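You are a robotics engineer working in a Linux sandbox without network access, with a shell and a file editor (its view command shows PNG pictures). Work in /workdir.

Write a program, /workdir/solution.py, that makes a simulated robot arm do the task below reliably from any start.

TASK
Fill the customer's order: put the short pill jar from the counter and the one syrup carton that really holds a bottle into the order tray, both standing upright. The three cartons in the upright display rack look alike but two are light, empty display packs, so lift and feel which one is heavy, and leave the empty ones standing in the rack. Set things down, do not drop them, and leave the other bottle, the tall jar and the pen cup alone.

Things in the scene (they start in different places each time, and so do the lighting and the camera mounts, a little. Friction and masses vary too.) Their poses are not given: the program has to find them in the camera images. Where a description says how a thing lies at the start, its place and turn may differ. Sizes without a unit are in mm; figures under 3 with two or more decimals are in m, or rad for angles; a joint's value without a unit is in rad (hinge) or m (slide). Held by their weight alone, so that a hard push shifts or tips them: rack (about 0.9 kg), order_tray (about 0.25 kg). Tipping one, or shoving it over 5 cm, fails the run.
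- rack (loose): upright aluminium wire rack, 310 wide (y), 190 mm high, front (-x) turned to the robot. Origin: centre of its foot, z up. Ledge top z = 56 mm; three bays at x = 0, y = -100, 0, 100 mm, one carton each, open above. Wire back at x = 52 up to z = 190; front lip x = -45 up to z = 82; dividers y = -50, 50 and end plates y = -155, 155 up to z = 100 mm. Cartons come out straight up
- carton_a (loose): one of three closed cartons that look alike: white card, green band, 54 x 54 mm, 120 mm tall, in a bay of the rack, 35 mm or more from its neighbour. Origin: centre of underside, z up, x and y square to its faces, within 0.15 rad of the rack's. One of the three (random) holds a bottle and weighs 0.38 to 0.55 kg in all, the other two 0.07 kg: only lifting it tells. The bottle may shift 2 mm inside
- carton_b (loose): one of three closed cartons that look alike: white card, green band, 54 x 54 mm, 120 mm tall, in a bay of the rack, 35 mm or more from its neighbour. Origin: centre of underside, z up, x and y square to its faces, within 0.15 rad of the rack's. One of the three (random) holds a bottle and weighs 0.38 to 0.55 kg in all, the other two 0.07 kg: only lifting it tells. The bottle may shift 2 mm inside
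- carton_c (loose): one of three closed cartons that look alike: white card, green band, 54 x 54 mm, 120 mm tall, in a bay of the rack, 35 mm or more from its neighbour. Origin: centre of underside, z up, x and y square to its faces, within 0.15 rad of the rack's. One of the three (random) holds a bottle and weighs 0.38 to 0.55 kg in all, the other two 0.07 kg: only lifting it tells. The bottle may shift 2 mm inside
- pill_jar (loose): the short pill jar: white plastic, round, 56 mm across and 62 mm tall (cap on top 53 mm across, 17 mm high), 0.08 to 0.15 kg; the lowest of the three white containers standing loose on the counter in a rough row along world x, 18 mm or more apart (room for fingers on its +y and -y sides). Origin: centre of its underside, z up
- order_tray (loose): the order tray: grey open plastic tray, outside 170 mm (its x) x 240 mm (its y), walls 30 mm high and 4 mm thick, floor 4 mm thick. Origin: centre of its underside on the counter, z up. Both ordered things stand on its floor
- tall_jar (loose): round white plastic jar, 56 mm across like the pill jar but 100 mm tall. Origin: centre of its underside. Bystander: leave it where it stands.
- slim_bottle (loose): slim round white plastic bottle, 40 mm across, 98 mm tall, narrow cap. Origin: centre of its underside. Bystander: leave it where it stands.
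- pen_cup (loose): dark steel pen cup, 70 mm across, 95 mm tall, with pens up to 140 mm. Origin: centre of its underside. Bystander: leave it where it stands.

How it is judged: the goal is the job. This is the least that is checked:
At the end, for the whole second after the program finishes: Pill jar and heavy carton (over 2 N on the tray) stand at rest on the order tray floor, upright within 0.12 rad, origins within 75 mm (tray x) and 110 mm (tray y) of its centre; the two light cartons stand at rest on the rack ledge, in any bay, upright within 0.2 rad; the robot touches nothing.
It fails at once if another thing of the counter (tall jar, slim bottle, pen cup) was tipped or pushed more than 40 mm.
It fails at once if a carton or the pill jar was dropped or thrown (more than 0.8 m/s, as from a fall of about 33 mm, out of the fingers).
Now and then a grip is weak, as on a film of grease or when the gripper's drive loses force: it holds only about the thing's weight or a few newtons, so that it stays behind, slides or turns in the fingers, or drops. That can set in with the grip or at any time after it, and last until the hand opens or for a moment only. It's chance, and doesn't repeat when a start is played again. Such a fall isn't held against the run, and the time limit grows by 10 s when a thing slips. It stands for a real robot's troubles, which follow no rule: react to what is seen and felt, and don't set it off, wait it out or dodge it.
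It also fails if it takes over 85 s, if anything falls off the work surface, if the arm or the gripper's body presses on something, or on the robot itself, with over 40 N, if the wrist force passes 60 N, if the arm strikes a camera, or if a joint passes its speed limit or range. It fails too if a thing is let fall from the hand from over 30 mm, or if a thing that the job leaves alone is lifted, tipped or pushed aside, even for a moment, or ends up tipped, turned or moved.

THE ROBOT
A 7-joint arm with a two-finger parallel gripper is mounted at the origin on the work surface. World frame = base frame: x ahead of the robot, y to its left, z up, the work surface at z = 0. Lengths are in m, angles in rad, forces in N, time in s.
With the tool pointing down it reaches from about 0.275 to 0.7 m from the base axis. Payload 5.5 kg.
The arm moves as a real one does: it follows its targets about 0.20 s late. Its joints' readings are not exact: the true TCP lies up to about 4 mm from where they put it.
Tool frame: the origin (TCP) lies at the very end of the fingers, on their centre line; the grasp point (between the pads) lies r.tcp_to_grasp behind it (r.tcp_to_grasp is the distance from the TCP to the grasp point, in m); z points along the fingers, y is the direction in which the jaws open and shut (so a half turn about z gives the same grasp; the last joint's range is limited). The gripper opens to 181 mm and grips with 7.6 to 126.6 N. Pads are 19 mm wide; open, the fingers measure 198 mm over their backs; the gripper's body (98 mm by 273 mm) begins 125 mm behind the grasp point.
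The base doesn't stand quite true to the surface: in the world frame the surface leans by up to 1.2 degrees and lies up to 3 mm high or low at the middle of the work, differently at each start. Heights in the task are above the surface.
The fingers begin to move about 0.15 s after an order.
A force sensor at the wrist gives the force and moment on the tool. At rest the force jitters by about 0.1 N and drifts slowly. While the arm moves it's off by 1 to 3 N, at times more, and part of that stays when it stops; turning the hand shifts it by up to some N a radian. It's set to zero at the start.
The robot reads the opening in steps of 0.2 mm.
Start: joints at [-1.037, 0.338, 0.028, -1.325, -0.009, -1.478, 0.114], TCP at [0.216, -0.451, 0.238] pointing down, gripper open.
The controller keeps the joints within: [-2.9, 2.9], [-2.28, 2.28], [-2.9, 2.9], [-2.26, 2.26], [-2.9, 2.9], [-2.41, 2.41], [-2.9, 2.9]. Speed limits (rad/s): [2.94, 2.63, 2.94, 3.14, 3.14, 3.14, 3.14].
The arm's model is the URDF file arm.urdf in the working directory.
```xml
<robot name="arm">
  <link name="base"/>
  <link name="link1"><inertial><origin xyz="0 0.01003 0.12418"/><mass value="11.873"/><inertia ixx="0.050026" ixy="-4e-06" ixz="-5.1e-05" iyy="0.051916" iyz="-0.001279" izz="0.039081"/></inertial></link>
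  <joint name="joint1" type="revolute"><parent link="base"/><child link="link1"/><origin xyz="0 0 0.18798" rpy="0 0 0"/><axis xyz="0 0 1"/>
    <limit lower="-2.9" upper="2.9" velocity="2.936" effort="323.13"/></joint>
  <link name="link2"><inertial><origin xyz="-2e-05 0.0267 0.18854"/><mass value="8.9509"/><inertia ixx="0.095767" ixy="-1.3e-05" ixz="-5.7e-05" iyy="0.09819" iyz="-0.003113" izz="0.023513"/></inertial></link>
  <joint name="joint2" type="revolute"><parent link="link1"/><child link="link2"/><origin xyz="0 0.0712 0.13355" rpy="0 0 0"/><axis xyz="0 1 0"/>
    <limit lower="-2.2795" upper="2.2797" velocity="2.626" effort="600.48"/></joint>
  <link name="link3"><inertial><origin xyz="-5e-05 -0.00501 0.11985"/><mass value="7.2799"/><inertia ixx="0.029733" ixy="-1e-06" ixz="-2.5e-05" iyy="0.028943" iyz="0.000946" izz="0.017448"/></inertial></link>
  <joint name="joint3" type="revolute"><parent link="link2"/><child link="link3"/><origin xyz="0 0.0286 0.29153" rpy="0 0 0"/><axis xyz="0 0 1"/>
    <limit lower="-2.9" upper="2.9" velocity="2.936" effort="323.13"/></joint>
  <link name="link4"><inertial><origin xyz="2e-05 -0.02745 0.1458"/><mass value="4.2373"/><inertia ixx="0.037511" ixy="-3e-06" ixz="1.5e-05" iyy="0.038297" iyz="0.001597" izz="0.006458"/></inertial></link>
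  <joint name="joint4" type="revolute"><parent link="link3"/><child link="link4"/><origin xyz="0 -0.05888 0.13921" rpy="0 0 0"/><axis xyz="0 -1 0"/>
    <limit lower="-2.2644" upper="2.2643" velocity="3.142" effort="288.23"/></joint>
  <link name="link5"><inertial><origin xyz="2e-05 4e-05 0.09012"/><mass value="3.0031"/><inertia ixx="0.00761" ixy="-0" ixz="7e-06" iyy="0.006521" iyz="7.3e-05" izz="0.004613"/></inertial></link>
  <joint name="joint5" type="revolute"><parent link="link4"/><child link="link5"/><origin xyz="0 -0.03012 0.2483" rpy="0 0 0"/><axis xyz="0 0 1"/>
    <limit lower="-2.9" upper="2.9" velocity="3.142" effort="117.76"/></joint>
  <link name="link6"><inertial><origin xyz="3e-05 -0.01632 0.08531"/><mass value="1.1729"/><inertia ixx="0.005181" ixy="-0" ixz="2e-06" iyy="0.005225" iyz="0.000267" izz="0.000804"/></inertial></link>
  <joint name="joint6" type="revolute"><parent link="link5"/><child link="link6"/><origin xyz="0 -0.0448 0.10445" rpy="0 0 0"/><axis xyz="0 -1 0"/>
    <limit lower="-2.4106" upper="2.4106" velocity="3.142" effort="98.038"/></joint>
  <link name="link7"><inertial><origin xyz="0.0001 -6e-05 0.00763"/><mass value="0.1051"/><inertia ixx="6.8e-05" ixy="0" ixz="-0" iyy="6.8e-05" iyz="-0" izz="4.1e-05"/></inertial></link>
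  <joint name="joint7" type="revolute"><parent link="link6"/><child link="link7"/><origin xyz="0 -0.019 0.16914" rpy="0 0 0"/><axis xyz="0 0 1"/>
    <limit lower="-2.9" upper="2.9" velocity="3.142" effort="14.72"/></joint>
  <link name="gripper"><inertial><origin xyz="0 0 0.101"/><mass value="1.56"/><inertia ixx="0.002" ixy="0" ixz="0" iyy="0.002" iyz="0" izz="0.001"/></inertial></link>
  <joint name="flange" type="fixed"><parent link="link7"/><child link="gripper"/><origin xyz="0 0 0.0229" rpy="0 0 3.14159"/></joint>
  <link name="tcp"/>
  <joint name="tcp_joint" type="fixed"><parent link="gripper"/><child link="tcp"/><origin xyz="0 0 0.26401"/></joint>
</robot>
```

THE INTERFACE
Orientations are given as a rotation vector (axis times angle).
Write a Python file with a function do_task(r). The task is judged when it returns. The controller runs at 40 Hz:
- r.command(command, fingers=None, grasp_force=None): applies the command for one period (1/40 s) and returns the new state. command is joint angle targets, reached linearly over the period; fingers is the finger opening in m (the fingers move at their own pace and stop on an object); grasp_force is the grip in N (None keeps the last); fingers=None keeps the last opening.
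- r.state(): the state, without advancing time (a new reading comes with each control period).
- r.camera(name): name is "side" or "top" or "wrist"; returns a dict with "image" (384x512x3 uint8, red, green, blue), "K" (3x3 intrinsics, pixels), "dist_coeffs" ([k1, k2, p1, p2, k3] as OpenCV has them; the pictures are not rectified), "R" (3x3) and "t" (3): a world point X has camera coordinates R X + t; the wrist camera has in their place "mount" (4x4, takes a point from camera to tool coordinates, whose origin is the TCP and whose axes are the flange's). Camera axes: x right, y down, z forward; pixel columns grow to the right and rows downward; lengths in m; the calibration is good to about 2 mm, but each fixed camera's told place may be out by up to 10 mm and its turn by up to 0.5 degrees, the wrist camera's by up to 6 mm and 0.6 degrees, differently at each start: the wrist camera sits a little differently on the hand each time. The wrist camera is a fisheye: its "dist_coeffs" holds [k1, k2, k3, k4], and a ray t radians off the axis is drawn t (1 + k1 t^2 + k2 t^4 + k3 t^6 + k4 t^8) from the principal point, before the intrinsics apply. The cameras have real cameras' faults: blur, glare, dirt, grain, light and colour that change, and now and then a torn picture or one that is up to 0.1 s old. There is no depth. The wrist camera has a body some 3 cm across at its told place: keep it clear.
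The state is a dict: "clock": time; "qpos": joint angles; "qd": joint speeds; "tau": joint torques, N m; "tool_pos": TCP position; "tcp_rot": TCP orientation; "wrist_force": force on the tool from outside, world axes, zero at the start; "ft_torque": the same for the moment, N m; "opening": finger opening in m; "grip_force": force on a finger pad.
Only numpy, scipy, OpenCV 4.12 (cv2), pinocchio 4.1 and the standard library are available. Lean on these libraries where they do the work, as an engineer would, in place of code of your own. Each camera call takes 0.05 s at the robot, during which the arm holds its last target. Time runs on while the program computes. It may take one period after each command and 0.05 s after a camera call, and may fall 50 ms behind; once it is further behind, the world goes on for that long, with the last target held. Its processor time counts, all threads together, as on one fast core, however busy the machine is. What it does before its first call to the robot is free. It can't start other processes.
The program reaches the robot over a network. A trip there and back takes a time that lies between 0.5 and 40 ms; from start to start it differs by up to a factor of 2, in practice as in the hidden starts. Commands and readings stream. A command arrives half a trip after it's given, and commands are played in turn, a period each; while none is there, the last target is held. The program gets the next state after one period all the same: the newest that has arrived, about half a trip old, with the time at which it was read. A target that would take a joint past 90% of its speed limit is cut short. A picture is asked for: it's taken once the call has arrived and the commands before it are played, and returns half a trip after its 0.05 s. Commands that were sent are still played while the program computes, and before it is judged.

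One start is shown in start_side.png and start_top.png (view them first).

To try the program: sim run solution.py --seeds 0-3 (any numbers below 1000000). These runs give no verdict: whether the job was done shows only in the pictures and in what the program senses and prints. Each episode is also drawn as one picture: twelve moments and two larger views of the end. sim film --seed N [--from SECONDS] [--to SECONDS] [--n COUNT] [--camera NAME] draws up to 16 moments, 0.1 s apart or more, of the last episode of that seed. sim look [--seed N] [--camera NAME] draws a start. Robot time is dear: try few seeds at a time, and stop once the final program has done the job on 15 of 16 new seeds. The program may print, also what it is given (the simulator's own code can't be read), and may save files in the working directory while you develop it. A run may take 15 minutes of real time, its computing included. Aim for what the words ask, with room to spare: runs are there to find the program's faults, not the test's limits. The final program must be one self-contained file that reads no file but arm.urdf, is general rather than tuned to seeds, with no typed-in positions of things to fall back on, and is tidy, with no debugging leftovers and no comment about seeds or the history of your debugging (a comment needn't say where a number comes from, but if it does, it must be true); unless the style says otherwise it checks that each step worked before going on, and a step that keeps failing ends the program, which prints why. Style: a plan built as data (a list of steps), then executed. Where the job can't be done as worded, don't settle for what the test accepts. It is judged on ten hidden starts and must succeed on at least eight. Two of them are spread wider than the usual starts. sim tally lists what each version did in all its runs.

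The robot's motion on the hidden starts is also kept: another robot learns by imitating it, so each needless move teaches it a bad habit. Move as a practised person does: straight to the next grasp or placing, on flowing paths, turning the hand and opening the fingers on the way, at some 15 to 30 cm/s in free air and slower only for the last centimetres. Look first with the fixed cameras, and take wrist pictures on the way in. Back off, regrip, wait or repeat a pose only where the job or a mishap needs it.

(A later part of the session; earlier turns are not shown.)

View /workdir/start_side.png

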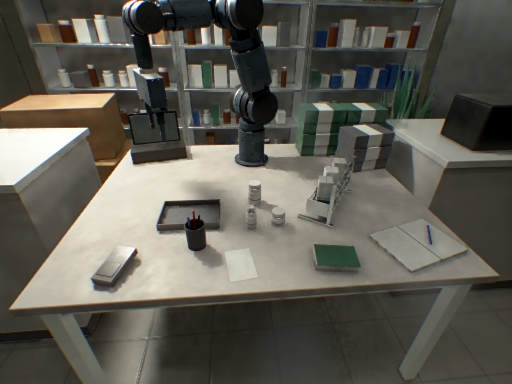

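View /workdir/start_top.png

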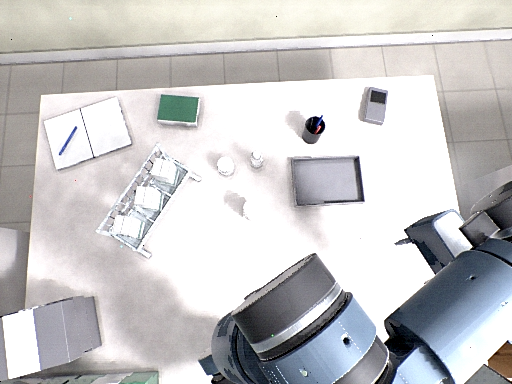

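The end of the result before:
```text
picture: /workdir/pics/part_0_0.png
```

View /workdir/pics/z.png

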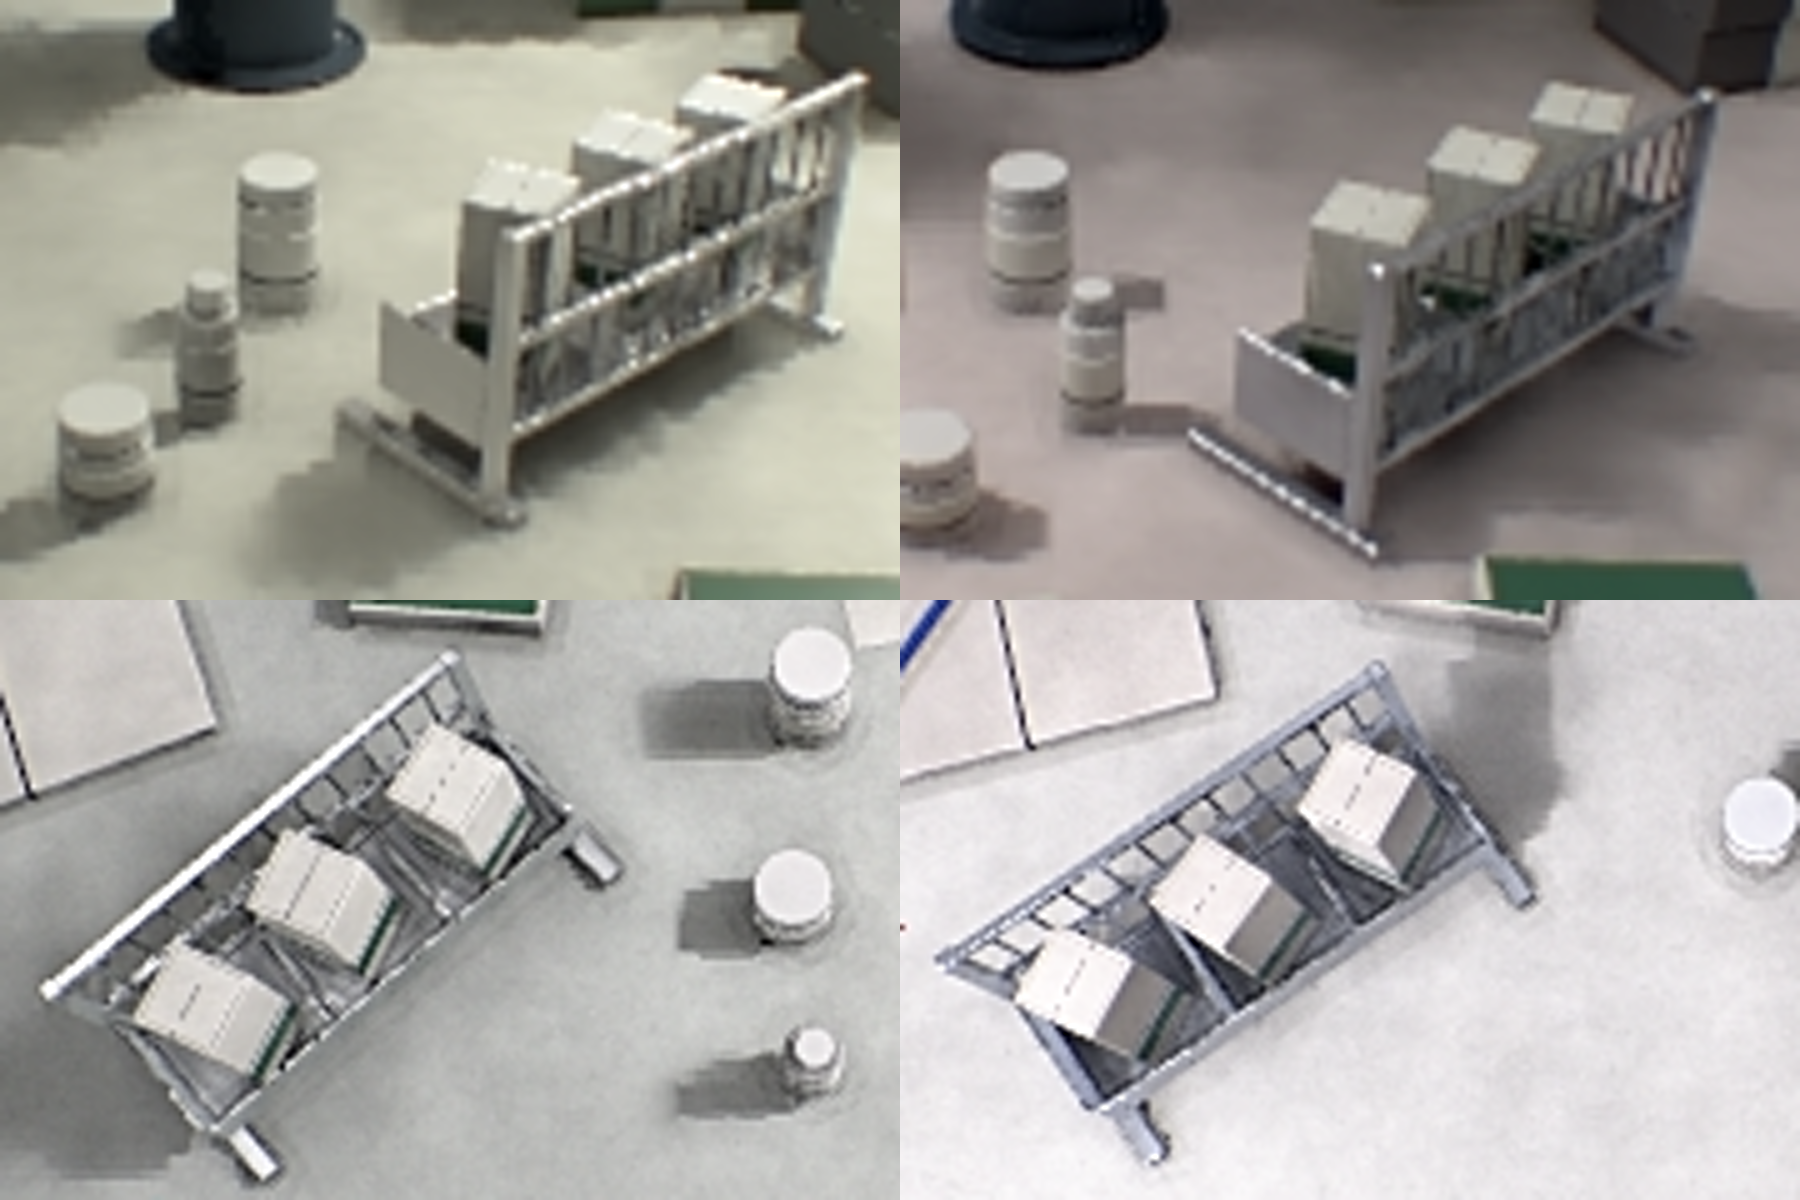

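```bash
cd /workdir; mkdir -p src; cat > src/a_vision.py <<'E'
# ---------------------------------------------------------------- geometry

def pose(x=0.0, y=0.0, z=0.0, yaw=0.0):
    c, s = np.cos(yaw), np.sin(yaw)
    return np.array([[c, -s, 0, x], [s, c, 0, y], [0, 0, 1, z], [0, 0, 0, 1.0]])


def twist(v):
    """The transform of a shift v[:3] and a rotation vector v[3:]."""
    T = np.eye(4)
    T[:3, :3], T[:3, 3] = pin.exp3(np.array(v[3:], float)), v[:3]
    return T


def moved(T, points):
    return points @ T[:3, :3].T + T[:3, 3]


def yaw_of(T):
    return np.arctan2(T[1, 0], T[0, 0])


def grid(*axes):
    return np.stack(np.meshgrid(*axes, indexing="ij"), -1).reshape(-1, len(axes))


class Shape:
    """A solid of boxes (x0, x1, y0, y1, z0, z1) and upright cylinders (radius, z0, z1), given in mm.

    `hidden` boxes block the view and the hand, but their edges are not looked for."""

    def __init__(self, boxes=(), cylinders=(), hidden=(), step=6.0):
        self.boxes = np.array([*boxes, *hidden], float).reshape(-1, 3, 2) / 1000
        self.cylinders = np.array(cylinders, float).reshape(-1, 3) / 1000
        self.step = step / 1000
        rows = [np.zeros((0, 4, 3))]
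        for box in self.boxes[:len(boxes)]:
            for a, b, c in ((0, 1, 2), (1, 2, 0), (2, 0, 1)):
                n = int((box[a, 1] - box[a, 0]) / self.step)
                for i, j in itertools.product((0, 1), repeat=2):
                    row = np.zeros((n, 4, 3))      # point, tangent, normals of the two faces
                    row[:, 0, a] = np.linspace(*box[a], 2 * n + 1)[1::2]
                    row[:, 0, b], row[:, 0, c] = box[b, i], box[c, j]
                    row[:, 1, a], row[:, 2, b], row[:, 3, c] = 1, 2 * i - 1, 2 * j - 1
                    rows.append(row)
        for radius, z0, z1 in self.cylinders:
            angle = np.linspace(0, 2 * np.pi, int(2 * np.pi * radius / self.step), endpoint=False)
            out = np.c_[np.cos(angle), np.sin(angle), 0 * angle]
            for z, up in ((z0, -UP), (z1, UP)):
                rows.append(np.stack([radius * out + z * UP, np.cross(UP, out), out, 0 * out + up], 1))
        self.creases = np.concatenate(rows)

    def edges(self, eye):
        """Points and tangents of the edges seen from `eye`, in the shape's frame."""
        facing = np.einsum("nij,nj->ni", self.creases[:, 2:], eye - self.creases[:, 0]) > 0
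        found = [self.creases[facing.any(1), :2]]
        for radius, z0, z1 in self.cylinders:
            n, span = int((z1 - z0) / self.step), np.hypot(*eye[:2])
            if span > 0.3 * eye[2]:
                for side in (-1, 1):
                    a = np.arctan2(eye[1], eye[0]) + side * np.arccos(min(1, radius / span))
                    line = np.zeros((n, 2, 3))
                    line[:, 0, :2], line[:, 1] = (radius * np.cos(a), radius * np.sin(a)), UP
                    line[:, 0, 2] = np.linspace(z0, z1, 2 * n + 1)[1::2]
                    found.append(line)
        found = np.concatenate(found)
        found = found[~self.hides(found[:, 0], eye)]
        return found[:, 0], found[:, 1]

    def hides(self, points, eye, skin=3e-4):
        """Whether the solid stands between each point and the eye."""
        ray = eye - points + 1e-9
        blocked = np.zeros(len(points), bool)
        if len(self.boxes):
            enter, leave = 0.0, 1.0
            for k in range(3):
                a = (self.boxes[:, k, :1] + skin - points[:, k]) / ray[:, k]
                b = (self.boxes[:, k, 1:] - skin - points[:, k]) / ray[:, k]
                enter, leave = np.maximum(enter, np.minimum(a, b)), np.minimum(leave, np.maximum(a, b))
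            blocked = (enter < leave).any(0)
        for radius, z0, z1 in self.cylinders:
            a, b = (z0 + skin - points[:, 2]) / ray[:, 2], (z1 - skin - points[:, 2]) / ray[:, 2]
            enter, leave = np.maximum(np.minimum(a, b), 0), np.minimum(np.maximum(a, b), 1)
            t = np.clip(-(points[:, :2] * ray[:, :2]).sum(1) / (ray[:, :2] ** 2).sum(1), enter, leave)
            blocked |= (enter < leave) & (np.hypot(*(points[:, :2] + t[:, None] * ray[:, :2]).T) < radius - skin)
        return blocked

    def distance(self, points):
        """Distance from each point to the solid, negative inside."""
        gaps = [np.abs(points - box.mean(1)) - np.ptp(box, axis=1) / 2 for box in self.boxes]
        gaps += [np.c_[np.hypot(*points[:, :2].T) - radius, np.abs(points[:, 2] - (z0 + z1) / 2) - (z1 - z0) / 2]
                 for radius, z0, z1 in self.cylinders]
        return np.min([np.linalg.norm(np.maximum(g, 0), axis=1) + np.minimum(g.max(1), 0) for g in gaps], 0)


def mirrored(*boxes):
    return [b for x0, x1, y0, y1, z0, z1 in boxes for b in ((x0, x1, y0, y1, z0, z1), (x0, x1, -y1, -y0, z0, z1))]


#SHAPES

# ---------------------------------------------------------------- vision

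class View:
    """One picture, reduced to a field of edge directions.

    The field holds the gradient at twice its angle, scaled by the local contrast, so that faint and
    strong edges of either sign count alike and clutter averages out."""

    def __init__(self, frame, shots):
        self.frame, self.fisheye = frame, "mount" in shots[0]
        self.K, self.k = np.asarray(shots[0]["K"]), np.asarray(shots[0]["dist_coeffs"])
        greys = [s["image"].astype(np.float32) @ np.full(3, 1 / 3, np.float32) for s in shots]
        self.grey = greys[0] if len(greys) == 1 else np.median(greys, 0)
        smooth = cv2.GaussianBlur(np.sqrt(self.grey + 4), (0, 0), 0.6)
        gx, gy = cv2.Scharr(smooth, -1, 1, 0, scale=1 / 32), cv2.Scharr(smooth, -1, 0, 1, scale=1 / 32)
        power = gx * gx + gy * gy
        noise = max(12 * float(np.percentile(power[::4, ::4][self.grey[::4, ::4] < 245], 40)), 0.004)
        scale = 1 / (cv2.dilate(power, np.ones((3, 3))) + noise)
        self.fields = {0: cv2.merge([(gx * gx - gy * gy) * scale, 2 * gx * gy * scale])}

    def field(self, blur):
        if blur not in self.fields:
            self.fields[blur] = cv2.GaussianBlur(self.fields[0], (0, 0), blur)
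        return self.fields[blur]

    def project(self, points):
        """Pixels (as complex numbers) of points in camera coordinates."""
        x, y, z = points[..., 0], points[..., 1], points[..., 2]
        k = self.k.tolist()
        if self.fisheye:
            rho = np.hypot(x, y) + 1e-9
            t = np.arctan2(rho, z)
            s = t * t
            gain = t * (1 + s * (k[0] + s * (k[1] + s * (k[2] + s * k[3])))) / rho
            x, y = x * gain, y * gain
        else:
            x, y = x / z, y / z
            s = x * x + y * y
            gain = 1 + s * (k[0] + s * (k[1] + s * k[4])) + 2 * (k[2] * y + k[3] * x)
            x, y = x * gain + k[3] * s, y * gain + k[2] * s
        (fx, _, cx), (_, fy, cy) = self.K[:2].tolist()
        return fx * x + cx + 1j * (fy * y + cy)

    def normals(self, points, tangents):
        """Pixels of edge points, the edges' unit normals there, and pixels per metre along the edges."""
        pixel = self.project(points)
        along = self.project(points + 1e-3 * tangents) - pixel
        length = np.abs(along) + 1e-9
        return pixel, 1j * along / length, 1e3 * length

    def response(self, pixel, normal, blur=0, mode=cv2.INTER_LINEAR):
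        """How well the picture shows an edge with this normal at each pixel of a 2-D array, -1 to 1."""
        f = cv2.remap(self.field(blur), pixel.real.astype(np.float32), pixel.imag.astype(np.float32), mode)
        double = normal * normal
        return f[..., 0] * double.real + f[..., 1] * double.imag


class Belief:
    """A tree of frames (cameras, counter, things), with one joint Gaussian over their pose errors."""

    def __init__(self):
        self.parent, self.local, self.slot, self.shape = {}, {}, {}, {}
        self.cov = np.zeros((0, 0))

    def put(self, name, parent, local, sigma, shape=None):
        """Add a frame or start it afresh; sigma is the spread of its shift and turn along its own axes."""
        if name not in self.slot:
            self.slot[name] = slice(len(self.cov), len(self.cov) + 6)
            self.cov = np.pad(self.cov, (0, 6))
        self.parent[name], self.local[name] = parent, local
        self.cov[self.slot[name]] = self.cov[:, self.slot[name]] = 0
        self.loosen(name, sigma)
        if shape:
            self.shape[name] = shape

    def loosen(self, name, sigma):
        self.cov[self.slot[name], self.slot[name]] += np.diag(np.square(sigma))

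    def chain(self, name):
        return [] if name is None else self.chain(self.parent[name]) + [name]

    def where(self, name, seen_from=None):
        T = functools.reduce(np.matmul, [self.local[n] for n in self.chain(name)], np.eye(4))
        return T if seen_from is None else np.linalg.solve(self.where(seen_from), T)

    def visible_edges(self, view, name):
        """A thing's edges that nothing hides, in camera coordinates."""
        T = self.where(name, view.frame)
        points, tangents = self.shape[name].edges(np.linalg.inv(T)[:3, 3])
        points, tangents = moved(T, points), tangents @ T[:3, :3].T
        keep = points[:, 2] > 0.35 * np.linalg.norm(points, axis=1)
        for other, shape in self.shape.items():
            if other != name and (view.fisheye or self.parent[other] != "hand"):
                T = self.where(view.frame, other)
                keep &= ~shape.hides(moved(T, points), T[:3, 3])
        return points[keep], tangents[keep]

    def jacobian(self, view, name, points, normal):
        """Pixels that each edge point moves along its normal, per unit error of every frame."""
        shifted = view.project(points[:, None] + 1e-4 * np.eye(3)) - view.project(points)[:, None]
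        pull = (shifted * normal.conj()[:, None]).real / 1e-4
        J = np.zeros((len(points), len(self.cov)))
        ours, cameras = set(self.chain(name)), set(self.chain(view.frame))
        for frame in ours ^ cameras:
            T = self.where(view.frame, frame)
            d = pull @ T[:3, :3].T * (1 if frame in ours else -1)
            J[:, self.slot[frame]] = np.c_[d, np.cross(moved(T, points), d)]
        return J

    def fuse(self, view, name, least=0.2):
        """Fit a thing's edges to the picture and update all frames. Returns the fit's quality, 0 to 1."""
        points, tangents = self.visible_edges(view, name)
        if len(points) < 10:
            return 0.0
        every = 1 + len(points) // 250
        points, tangents = points[::every], tangents[::every]
        pixel, normal, scale = view.normals(points, tangents)
        weight = np.minimum(scale * self.shape[name].step * every / 3, 1)

        # The ways the outline can be off, as unit Gaussians: the frames' errors and a small model error.
        J = self.jacobian(view, name, points, normal)
        used = np.flatnonzero(J.any(0) & (self.cov.diagonal() > 0))
        root = np.linalg.cholesky(self.cov[np.ix_(used, used)])
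        A = np.c_[J[:, used] @ root, MODEL_ERROR * normal.real, MODEL_ERROR * normal.imag]
        _, spread, modes = np.linalg.svd(A, full_matrices=False)
        spread /= np.sqrt(len(A))

        # Edge response along each normal, then a full search of the three widest modes.
        reach = int(min(3 * np.linalg.norm(A, axis=1).max() + 3, 30))
        offsets = np.arange(-2 * reach, 2 * reach + 1) / 2
        profile = view.response(pixel[:, None] + normal[:, None] * offsets, normal[:, None], mode=cv2.INTER_CUBIC)
        tries = grid(*[np.linspace(-3, 3, 2 * min(int(4 * s) + 1, most) + 1)
                       for s, most in zip(spread, (16, 16, 3))])
        tries = tries[np.linalg.norm(tries, axis=1) <= 3.2]
        rows = np.arange(len(A))

        def column(shift):
            return np.clip(np.rint(2 * (shift + reach)).astype(int), 0, 4 * reach)

        gain = profile[rows, column(tries @ (A @ modes[:3].T).T)] @ weight
        z = tries[np.argmax(gain - 0.5 * (tries ** 2).sum(1))] @ modes[:3]

        # Reweighted least squares on the response peaks near that outline.
        a, b, c = profile[:, :-2], profile[:, 1:-1], profile[:, 2:]
        peak = np.where((b > a) & (b >= c) & (b > 0.1), b, 0)
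        place = offsets[1:-1] + np.clip((a - c) / np.minimum(a - 2 * b + c, -1e-6), -1, 1) / 4
        for width in (1.5, 1.2, 1.0, 0.8, 0.8):
            pull = peak * np.exp(-0.5 * ((place - (A @ z)[:, None]) / width) ** 2)
            best = pull.argmax(1)
            w = pull[rows, best] * weight
            info = np.eye(A.shape[1]) + A.T @ (A * w[:, None]) / EDGE_ERROR ** 2
            z = np.linalg.solve(info, A.T @ (w * place[rows, best])) / EDGE_ERROR ** 2
        quality = w.sum() / weight.sum()
        if quality >= least:
            n = len(used)
            B = np.linalg.solve(root, self.cov[used]).T
            step = B @ z[:n]
            self.cov -= B @ (np.eye(n) - np.linalg.inv(info)[:n, :n]) @ B.T
            for frame, slot in self.slot.items():
                self.local[frame] = self.local[frame] @ twist(step[slot])
        return quality

    def score(self, views, shape, places, blur, count):
        """Edge evidence for a shape at each (x, y, yaw) on the counter, from about `count` edge points."""
        total = np.zeros(len(places))
        cos, sin = np.cos(places[:, 2]), np.sin(places[:, 2])
        for view in views:
            T = self.where("counter", view.frame)
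            eye = np.linalg.inv(T)[:3, 3]
            rel = (eye[0] - places[:, 0] + 1j * (eye[1] - places[:, 1])) * (cos - 1j * sin)
            sector = np.rint(np.angle(rel) / 0.4)
            for s in np.unique(sector):
                group = np.flatnonzero(sector == s)
                points, tangents = shape.edges(np.array([rel[group].real.mean(), rel[group].imag.mean(), eye[2]]))
                pick = np.random.default_rng(0).permutation(len(points))[:count]
                R = np.zeros((len(group), 3, 3))
                R[:, 0, 0], R[:, 0, 1], R[:, 1, 0], R[:, 1, 1], R[:, 2, 2] = \
                    cos[group], sin[group], -sin[group], cos[group], 1
                R = (R @ T[:3, :3].T).astype(np.float32)
                origin = (places[group, :2] @ T[:3, :2].T + T[:3, 3]).astype(np.float32)
                pixel, normal, scale = view.normals(points[pick].astype(np.float32) @ R + origin[:, None],
                                                    tangents[pick].astype(np.float32) @ R)
                seen = (view.response(pixel, normal, blur) * np.minimum(scale * shape.step, 3)).mean(1)
                total[group] += seen * len(points)
        return total

    def search(self, views, shape, places, step, keep):
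        """Coarse-to-fine search from the given places; returns distinct finds and their evidence, best first."""
        step = np.array(step)
        around = grid(*[(-1, 0, 1) if s else (0,) for s in step])
        for level, (count, beam) in enumerate(((48, 200), (96, 60), (200, keep))):
            if level:
                step = step / 2
                places = np.unique((places[:, None] + around * step).reshape(-1, 3).round(5), axis=0)
            value = self.score(views, shape, places, round(130 * step[0], 1), count)
            order = np.argsort(-value)
            places, value = places[order], value[order]
            chosen, free = [], np.ones(len(places), bool)
            apart = (0, 1.5 * step[0], 0.012)[level]
            while len(chosen) < beam and free.any():
                chosen.append(free.argmax())
                free &= np.abs((places - places[chosen[-1]]) * (1, 1, 0.15)).max(1) > apart
            places, value = places[chosen], value[chosen]
        return places, value


def reachable(step):
    """A grid over the part of the counter that the hand reaches."""
    xy = grid(np.arange(0.15, 0.8, step), np.arange(-0.8, 0.8, step))
    return xy[np.abs(np.hypot(*xy.T) - 0.54) < 0.26]


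class Scene(Belief):
    """What is known of the cameras and of the things on the counter."""

    def __init__(self, shots):
        super().__init__()
        self.put("plane", None, pose(0.5), (0, 0, 0.002, 0.009, 0.009, 0))
        self.put("counter", "plane", pose(-0.5), np.zeros(6))
        self.put("arm", None, np.eye(4), (0.002, 0.002, 0.002, 0, 0, 0))
        self.put("hand", "arm", np.eye(4), np.zeros(6))
        self.put("wrist", "hand", np.array(shots["wrist"][0]["mount"]), [0.003] * 3 + [0.006] * 3)
        self.views = []
        for name in ("top", "side"):
            T = np.eye(4)
            T[:3, :3], T[:3, 3] = shots[name][0]["R"], shots[name][0]["t"]
            self.put(name, None, np.linalg.inv(T), [0.005] * 3 + [0.005] * 3)
            self.views.append(View(name, shots[name]))

    def adopt(self, name, shape, place, sigma):
        """Start a thing at a place that a search gave and fit it to the fixed cameras' pictures."""
        self.put(name, "counter", pose(*place[:2], 0, place[2]), (sigma, sigma, 0, 0, 0, 0.03 * bool(len(shape.boxes))), shape)
        return [self.fuse(view, name) for view in self.views]

    def survey(self):
        """Find everything in the fixed cameras' pictures. Returns each thing's fit quality per camera."""
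        quality = {}
        xy = reachable(0.02)
        places = np.c_[np.repeat(xy, 20, 0), np.tile(np.arange(20) * np.pi / 20, len(xy))]
        found, _ = self.search(self.views, TRAY, places, (0.02, 0.02, np.pi / 20), 1)
        quality["tray"] = self.adopt("tray", TRAY, found[0], 0.012)

        xy = reachable(0.016)
        turns = np.arange(-6, 7) * 0.12
        places = np.c_[np.repeat(xy, len(turns), 0), (np.arctan2(xy[:, 1], xy[:, 0])[:, None] + turns).ravel()]
        found, _ = self.search(self.views, FULL_RACK, places, (0.016, 0.016, 0.12), 1)
        self.put("rack", "counter", pose(*found[0, :2], 0, found[0, 2]), (0.008, 0.008, 0, 0, 0, 0.03), RACK)
        for name, y in zip(CARTONS, BAYS):
            self.put(name, "rack", pose(0, y, LEDGE), (0.004, 0.004, 0, 0, 0, 0.09), CARTON)
        for name in ("rack", *CARTONS):
            quality[name] = [self.fuse(view, name) for view in self.views]

        xy = self.vacant(reachable(0.012), 0.03)
        found, _ = self.search(self.views, CUP, np.c_[xy, 0 * xy[:, 0]], (0.012, 0.012, 0), 8)
        quality["cup"] = self.adopt("cup", CUP, min(found, key=self.brightness), 0.006)

        xy = self.vacant(reachable(0.008), 0.015)
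        options = [self.search(self.views, shape, np.c_[xy, 0 * xy[:, 0]], (0.008, 0.008, 0), 8)[0]
                   for shape in JARS.values()]
        places = self.best_row(options)
        for (name, shape), place in zip(JARS.items(), places):
            self.put(name, "counter", pose(*place[:2]), (0.004, 0.004, 0, 0, 0, 0), shape)
        for name in JARS:
            quality[name] = [self.fuse(view, name) for view in self.views]
        return quality

    def vacant(self, xy, margin):
        """Those of the places that lie outside the footprints of the things found so far."""
        for name, half in FOOTPRINTS.items():
            if name in self.shape:
                local = moved(self.where("counter", name), np.c_[xy, 0 * xy[:, 0]])[:, :2]
                xy = xy[np.linalg.norm(np.maximum(np.abs(local) - half, 0), axis=1) > margin]
        return xy

    def brightness(self, place):
        """How bright the pen cup's body would be at a place, as a share of the counter around it."""
        ring = 0.07 * np.exp(1j * np.arange(12) * np.pi / 6)
        inside, outside = np.c_[ring.real / 4, ring.imag / 4, np.full(12, 0.05)], np.c_[ring.real, ring.imag, 0 * ring.real]
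        share = 0.0
        for view in self.views:
            T = self.where("counter", view.frame) @ pose(*place[:2])
            dark, light = (np.median(ndimage.map_coordinates(view.grey, [p.imag, p.real], order=1, mode="nearest"))
                           for p in (view.project(moved(T, inside)), view.project(moved(T, outside))))
            share += dark / (light + 1)
        return share

    def best_row(self, options):
        """The places, one per white container, that together explain the most edges, as they hide each other."""
        shapes = list(JARS.values())
        items = [(k, i) for k in range(3) for i in range(len(options[k]))]
        evidence, shown = {}, {}
        for view in self.views:
            T = self.where("counter", view.frame)
            eye = np.linalg.inv(T)[:3, 3]
            spots = {(k, i): options[k][i] * (1, 1, 0) for k, i in items}
            edges = [shapes[k].edges(eye - spots[k, i]) for k, i in items]
            owner = np.repeat(np.arange(len(items)), [len(p) for p, _ in edges])
            points = np.concatenate([p + spots[item] for item, (p, _) in zip(items, edges)])
            pixel, normal, scale = view.normals(moved(T, points), np.concatenate([t for _, t in edges]) @ T[:3, :3].T)
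            value = (view.response(pixel[None], normal[None], 0.5)[0] - 0.05) * np.minimum(scale * shapes[0].step, 3)
            for name, shape in self.shape.items():
                S = self.where("counter", name)
                if self.parent[name] != "hand":
                    value *= ~shape.hides(moved(S, points), moved(S, eye))
            for n, (k, i) in enumerate(items):
                evidence[view, k, i] = value * (owner == n)
                shown[view, k, i] = ~shapes[k].hides(points - spots[k, i], eye - spots[k, i]) | (owner == n)

        def total(choice):
            row = list(enumerate(choice))
            for (k, i), (m, j) in itertools.combinations(row, 2):
                gap = np.linalg.norm(options[k][i] - options[m][j]) - shapes[k].cylinders[:, 0].max() - shapes[m].cylinders[:, 0].max()
                if gap < 0.005:
                    return -np.inf
            return sum(sum(evidence[v, k, i] for k, i in row) @ np.all([shown[v, k, i] for k, i in row], 0)
                       for v in self.views)

        choices = list(itertools.product(*[range(len(o)) for o in options]))
        values = np.array([total(c) for c in choices])
        best = choices[values.argmax()]
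        self.dbg = (values.max(), max(v for v, c in zip(values, choices) if np.linalg.norm(options[0][c[0]] - options[0][best[0]]) > 0.025))
        return [o[i] for o, i in zip(options, best)]
E
cat > src/shapes.py <<'E'
RACK_BOXES = mirrored((-85, 85, 147, 163, 0, 12), (48, 60, 149, 161, 12, 190), (-45, 48, 153, 157, 50, 100),
                      (-45, 48, 48, 52, 94, 100)) + [
    (50, 58, -149, 149, 182, 190), (50, 58, -149, 149, 116, 124), (-47, -43, -153, 153, 50, 82), (-43, 56, -153, 153, 50, 56)]
RACK = Shape(RACK_BOXES, step=10)
FULL_RACK = Shape(RACK_BOXES + [(-27, 27, y - 27, y + 27, 56, 176) for y in (-100, 0, 100)], step=10)
CARTON = Shape([(-27, 27, -27, 27, 0, 120)])
TRAY = Shape(mirrored((-85, 85, 116, 120, 0, 30)) + [(-85, -81, -120, 120, 0, 30), (81, 85, -120, 120, 0, 30)],
             hidden=[(-85, 85, -120, 120, 0, 4)], step=10)
CUP = Shape(cylinders=[(35, 0, 95)])
JARS = {"pill jar": Shape(cylinders=[(28, 0, 42), (26.5, 45, 62)], step=5),
        "tall jar": Shape(cylinders=[(28, 0, 80), (26.5, 83, 100)], step=5),
        "slim bottle": Shape(cylinders=[(20, 0, 72), (12, 80, 98)], step=5)}
FOOTPRINTS = {"tray": (0.085, 0.12), "rack": (0.05, 0.16), "cup": (0.025, 0.025)}
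E
cat > src/head.py <<'E'
import functools
import itertools

import cv2
import numpy as np
import pinocchio as pin
from scipy import ndimage

UP = np.array([0.0, 0.0, 1.0])
CARTONS = ("right carton", "middle carton", "left carton")
BAYS = (-0.1, 0.0, 0.1)
LEDGE = 0.056
MODEL_ERROR = 0.35
EDGE_ERROR = 1.0

E
cat > build.sh <<'E'
python3 - <<'P'
import os
s=open('src/head.py').read()+"\n"+open('src/a_vision.py').read().replace('#SHAPES\n',open('src/shapes.py').read()+"\n")
if os.path.exists('src/b_motion.py'): s+="\n\n"+open('src/b_motion.py').read()
open('solution.py','w').write(s)
P
E
cat > tv.py <<'E'
import os; os.environ['OMP_NUM_THREADS']=os.environ['OPENBLAS_NUM_THREADS']='1'
import pickle,glob,cv2,numpy as np,time,sys
cv2.setNumThreads(1)
import solution as S
np.set_printoptions(precision=3,suppress=True,linewidth=220)
def overlay(sc,v,img,box,f,names=None):
    x0,x1,y0,y1=box
    I=img[y0:y1,x0:x1].astype(np.float32); I=np.clip((I-I.min())/(I.max()-I.min())*255,0,255).astype(np.uint8)
    I=cv2.resize(I,None,fx=f,fy=f,interpolation=cv2.INTER_CUBIC)[...,::-1].copy()
    for n in names or sc.shape:
        if not v.fisheye and sc.parent[n]=='hand': continue
        p,_=sc.visible_edges(v,n); u=v.project(p)
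        col={'pill jar':(0,0,255),'tall jar':(255,0,0),'slim bottle':(0,160,0)}.get(n,(0,120,255) if 'carton' in n else (255,0,255))
        for a in u: cv2.circle(I,(int(((a.real-x0+.5)*f-.5)*16),int(((a.imag-y0+.5)*f-.5)*16)),int(min(f/4,1.3)*16),col,-1,cv2.LINE_AA,4)
    return I
def tile(I,n):
    I=I+[0*I[0]]*(-len(I)%n)
    return np.vstack([np.hstack(I[i:i+n]) for i in range(0,len(I),n)])
if __name__=='__main__':
    A=[];B=[];SC=[]
    for i,f in enumerate(sorted(glob.glob('data/p_*'))):
        d=pickle.load(open(f,'rb')); t=time.process_time()
        sc=S.Scene(d); q=sc.survey(); t=time.process_time()-t
        print(i,'%.2fs'%t,' '.join('%s %.2f/%.2f'%(k[:4],*v) for k,v in q.items()),np.round(sc.dbg))
        A.append(overlay(sc,sc.views[0],d['top'][0]['image'],(70,410,80,290),1.4)); B.append(overlay(sc,sc.views[1],d['side'][0]['image'],(120,390,130,270),1.8)); SC.append(sc)
    cv2.imwrite('pics/z2.png',tile(A[-24:],4)); cv2.imwrite('pics/z3.png',tile(B[-24:],4)); pickle.dump(SC,open('sc.pkl','wb'))
E
sh build.sh; python3 tv.py
```

View /workdir/pics/z3.png

```text
0 3.27s tray 0.59/0.59 rack 0.38/0.38 righ 0.20/0.23 midd 0.37/0.33 left 0.28/0.34 cup 0.62/0.44 pill 0.50/0.44 tall 0.51/0.48 slim 0.46/0.36 [195. 161.]
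1 3.69s tray 0.52/0.61 rack 0.41/0.24 righ 0.33/0.26 midd 0.27/0.29 left 0.24/0.22 cup 0.35/0.23 pill 0.36/0.15 tall 0.23/0.24 slim 0.20/0.38 [75. 70.]
2 3.76s tray 0.53/0.54 rack 0.38/0.40 righ 0.30/0.37 midd 0.29/0.30 left 0.20/0.21 cup 0.52/0.38 pill 0.58/0.37 tall 0.43/0.40 slim 0.39/0.44 [169. 148.]
3 3.83s tray 0.59/0.58 rack 0.42/0.48 righ 0.29/0.29 midd 0.31/0.21 left 0.27/0.31 cup 0.49/0.53 pill 0.45/0.39 tall 0.45/0.48 slim 0.37/0.47 [164. 140.]
4 3.44s tray 0.56/0.58 rack 0.42/0.34 righ 0.33/0.31 midd 0.26/0.17 left 0.37/0.25 cup 0.24/0.19 pill 0.44/0.32 tall 0.34/0.47 slim 0.32/0.52 [149. 121.]
5 3.79s tray 0.59/0.66 rack 0.35/0.44 righ 0.31/0.29 midd 0.26/0.13 left 0.26/0.14 cup 0.65/0.46 pill 0.32/0.53 tall 0.36/0.34 slim 0.41/0.36 [137. 114.]
6 3.69s tray 0.64/0.64 rack 0.41/0.39 righ 0.37/0.46 midd 0.30/0.33 left 0.27/0.25 cup 0.46/0.42 pill 0.53/0.31 tall 0.43/0.38 slim 0.41/0.32 [160. 135.]
7 3.60s tray 0.55/0.60 rack 0.40/0.40 righ 0.20/0.26 midd 0.18/0.30 left 0.24/0.26 cup 0.53/0.48 pill 0.45/0.35 tall 0.39/0.38 slim 0.42/0.30 [145. 132.]
8 3.33s tray 0.58/0.72 rack 0.31/0.39 righ 0.25/0.41 midd 0.30/0.25 left 0.31/0.31 cup 0.61/0.53 pill 0.43/0.52 tall 0.43/0.45 slim 0.37/0.49 [171. 142.]
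9 3.69s tray 0.56/0.74 rack 0.29/0.40 righ 0.20/0.39 midd 0.28/0.39 left 0.23/0.29 cup 0.49/0.45 pill 0.20/0.39 tall 0.21/0.42 slim 0.20/0.43 [85. 81.]
10 3.21s tray 0.59/0.66 rack 0.41/0.44 righ 0.24/0.20 midd 0.38/0.32 left 0.24/0.26 cup 0.66/0.54 pill 0.53/0.39 tall 0.46/0.45 slim 0.43/0.50 [187. 155.]
11 2.77s tray 0.33/0.67 rack 0.25/0.36 righ 0.08/0.29 midd 0.19/0.17 left 0.24/0.23 cup 0.48/0.45 pill 0.01/0.45 tall 0.00/0.48 slim 0.00/0.43 [73. 73.]
12 3.37s tray 0.59/0.63 rack 0.37/0.32 righ 0.37/0.34 midd 0.26/0.27 left 0.36/0.28 cup 0.51/0.17 pill 0.56/0.17 tall 0.41/0.35 slim 0.22/0.24 [105.  92.]
13 3.62s tray 0.59/0.62 rack 0.36/0.31 righ 0.38/0.05 midd 0.16/0.16 left 0.27/0.23 cup 0.60/0.12 pill 0.46/0.09 tall 0.17/0.30 slim 0.44/0.15 [81. 77.]
14 3.63s tray 0.45/0.52 rack 0.37/0.39 righ 0.20/0.29 midd 0.35/0.44 left 0.31/0.48 cup 0.40/0.17 pill 0.37/0.30 tall 0.44/0.10 slim 0.19/0.42 [101.  99.]
15 3.60s tray 0.60/0.55 rack 0.34/0.34 righ 0.30/0.36 midd 0.29/0.26 left 0.26/0.28 cup 0.43/0.44 pill 0.43/0.31 tall 0.43/0.40 slim 0.42/0.37 [153. 133.]
16 2.74s tray 0.60/0.62 rack 0.34/0.36 righ 0.24/0.21 midd 0.23/0.21 left 0.26/0.19 cup 0.44/0.47 pill 0.48/0.45 tall 0.41/0.40 slim 0.36/0.29 [152. 118.]
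17 2.84s tray 0.60/0.60 rack 0.41/0.39 righ 0.29/0.28 midd 0.26/0.16 left 0.38/0.30 cup 0.64/0.45 pill 0.50/0.39 tall 0.44/0.42 slim 0.37/0.42 [158. 129.]
18 2.98s tray 0.52/0.63 rack 0.36/0.37 righ 0.25/0.12 midd 0.20/0.20 left 0.27/0.28 cup 0.39/0.41 pill 0.37/0.50 tall 0.45/0.47 slim 0.60/0.43 [187. 142.]
19 3.68s tray 0.59/0.67 rack 0.31/0.35 righ 0.22/0.17 midd 0.34/0.29 left 0.30/0.17 cup 0.56/0.20 pill 0.51/0.23 tall 0.29/0.42 slim 0.29/0.30 [115. 109.]
20 3.74s tray 0.52/0.63 rack 0.28/0.35 righ 0.18/0.26 midd 0.24/0.28 left 0.26/0.26 cup 0.66/0.32 pill 0.53/0.34 tall 0.38/0.45 slim 0.37/0.49 [155. 127.]
21 3.60s tray 0.45/0.63 rack 0.44/0.35 righ 0.28/0.27 midd 0.20/0.31 left 0.25/0.25 cup 0.51/0.35 pill 0.29/0.07 tall 0.41/0.28 slim 0.41/0.36 [116. 115.]
22 3.32s tray 0.56/0.60 rack 0.39/0.37 righ 0.21/0.20 midd 0.31/0.28 left 0.18/0.23 cup 0.61/0.28 pill 0.37/0.31 tall 0.48/0.26 slim 0.42/0.34 [120. 115.]
23 3.26s tray 0.50/0.53 rack 0.43/0.37 righ 0.32/0.30 midd 0.35/0.33 left 0.29/0.29 cup 0.30/0.23 pill 0.50/0.28 tall 0.57/0.28 slim 0.35/0.31 [143. 135.]
```

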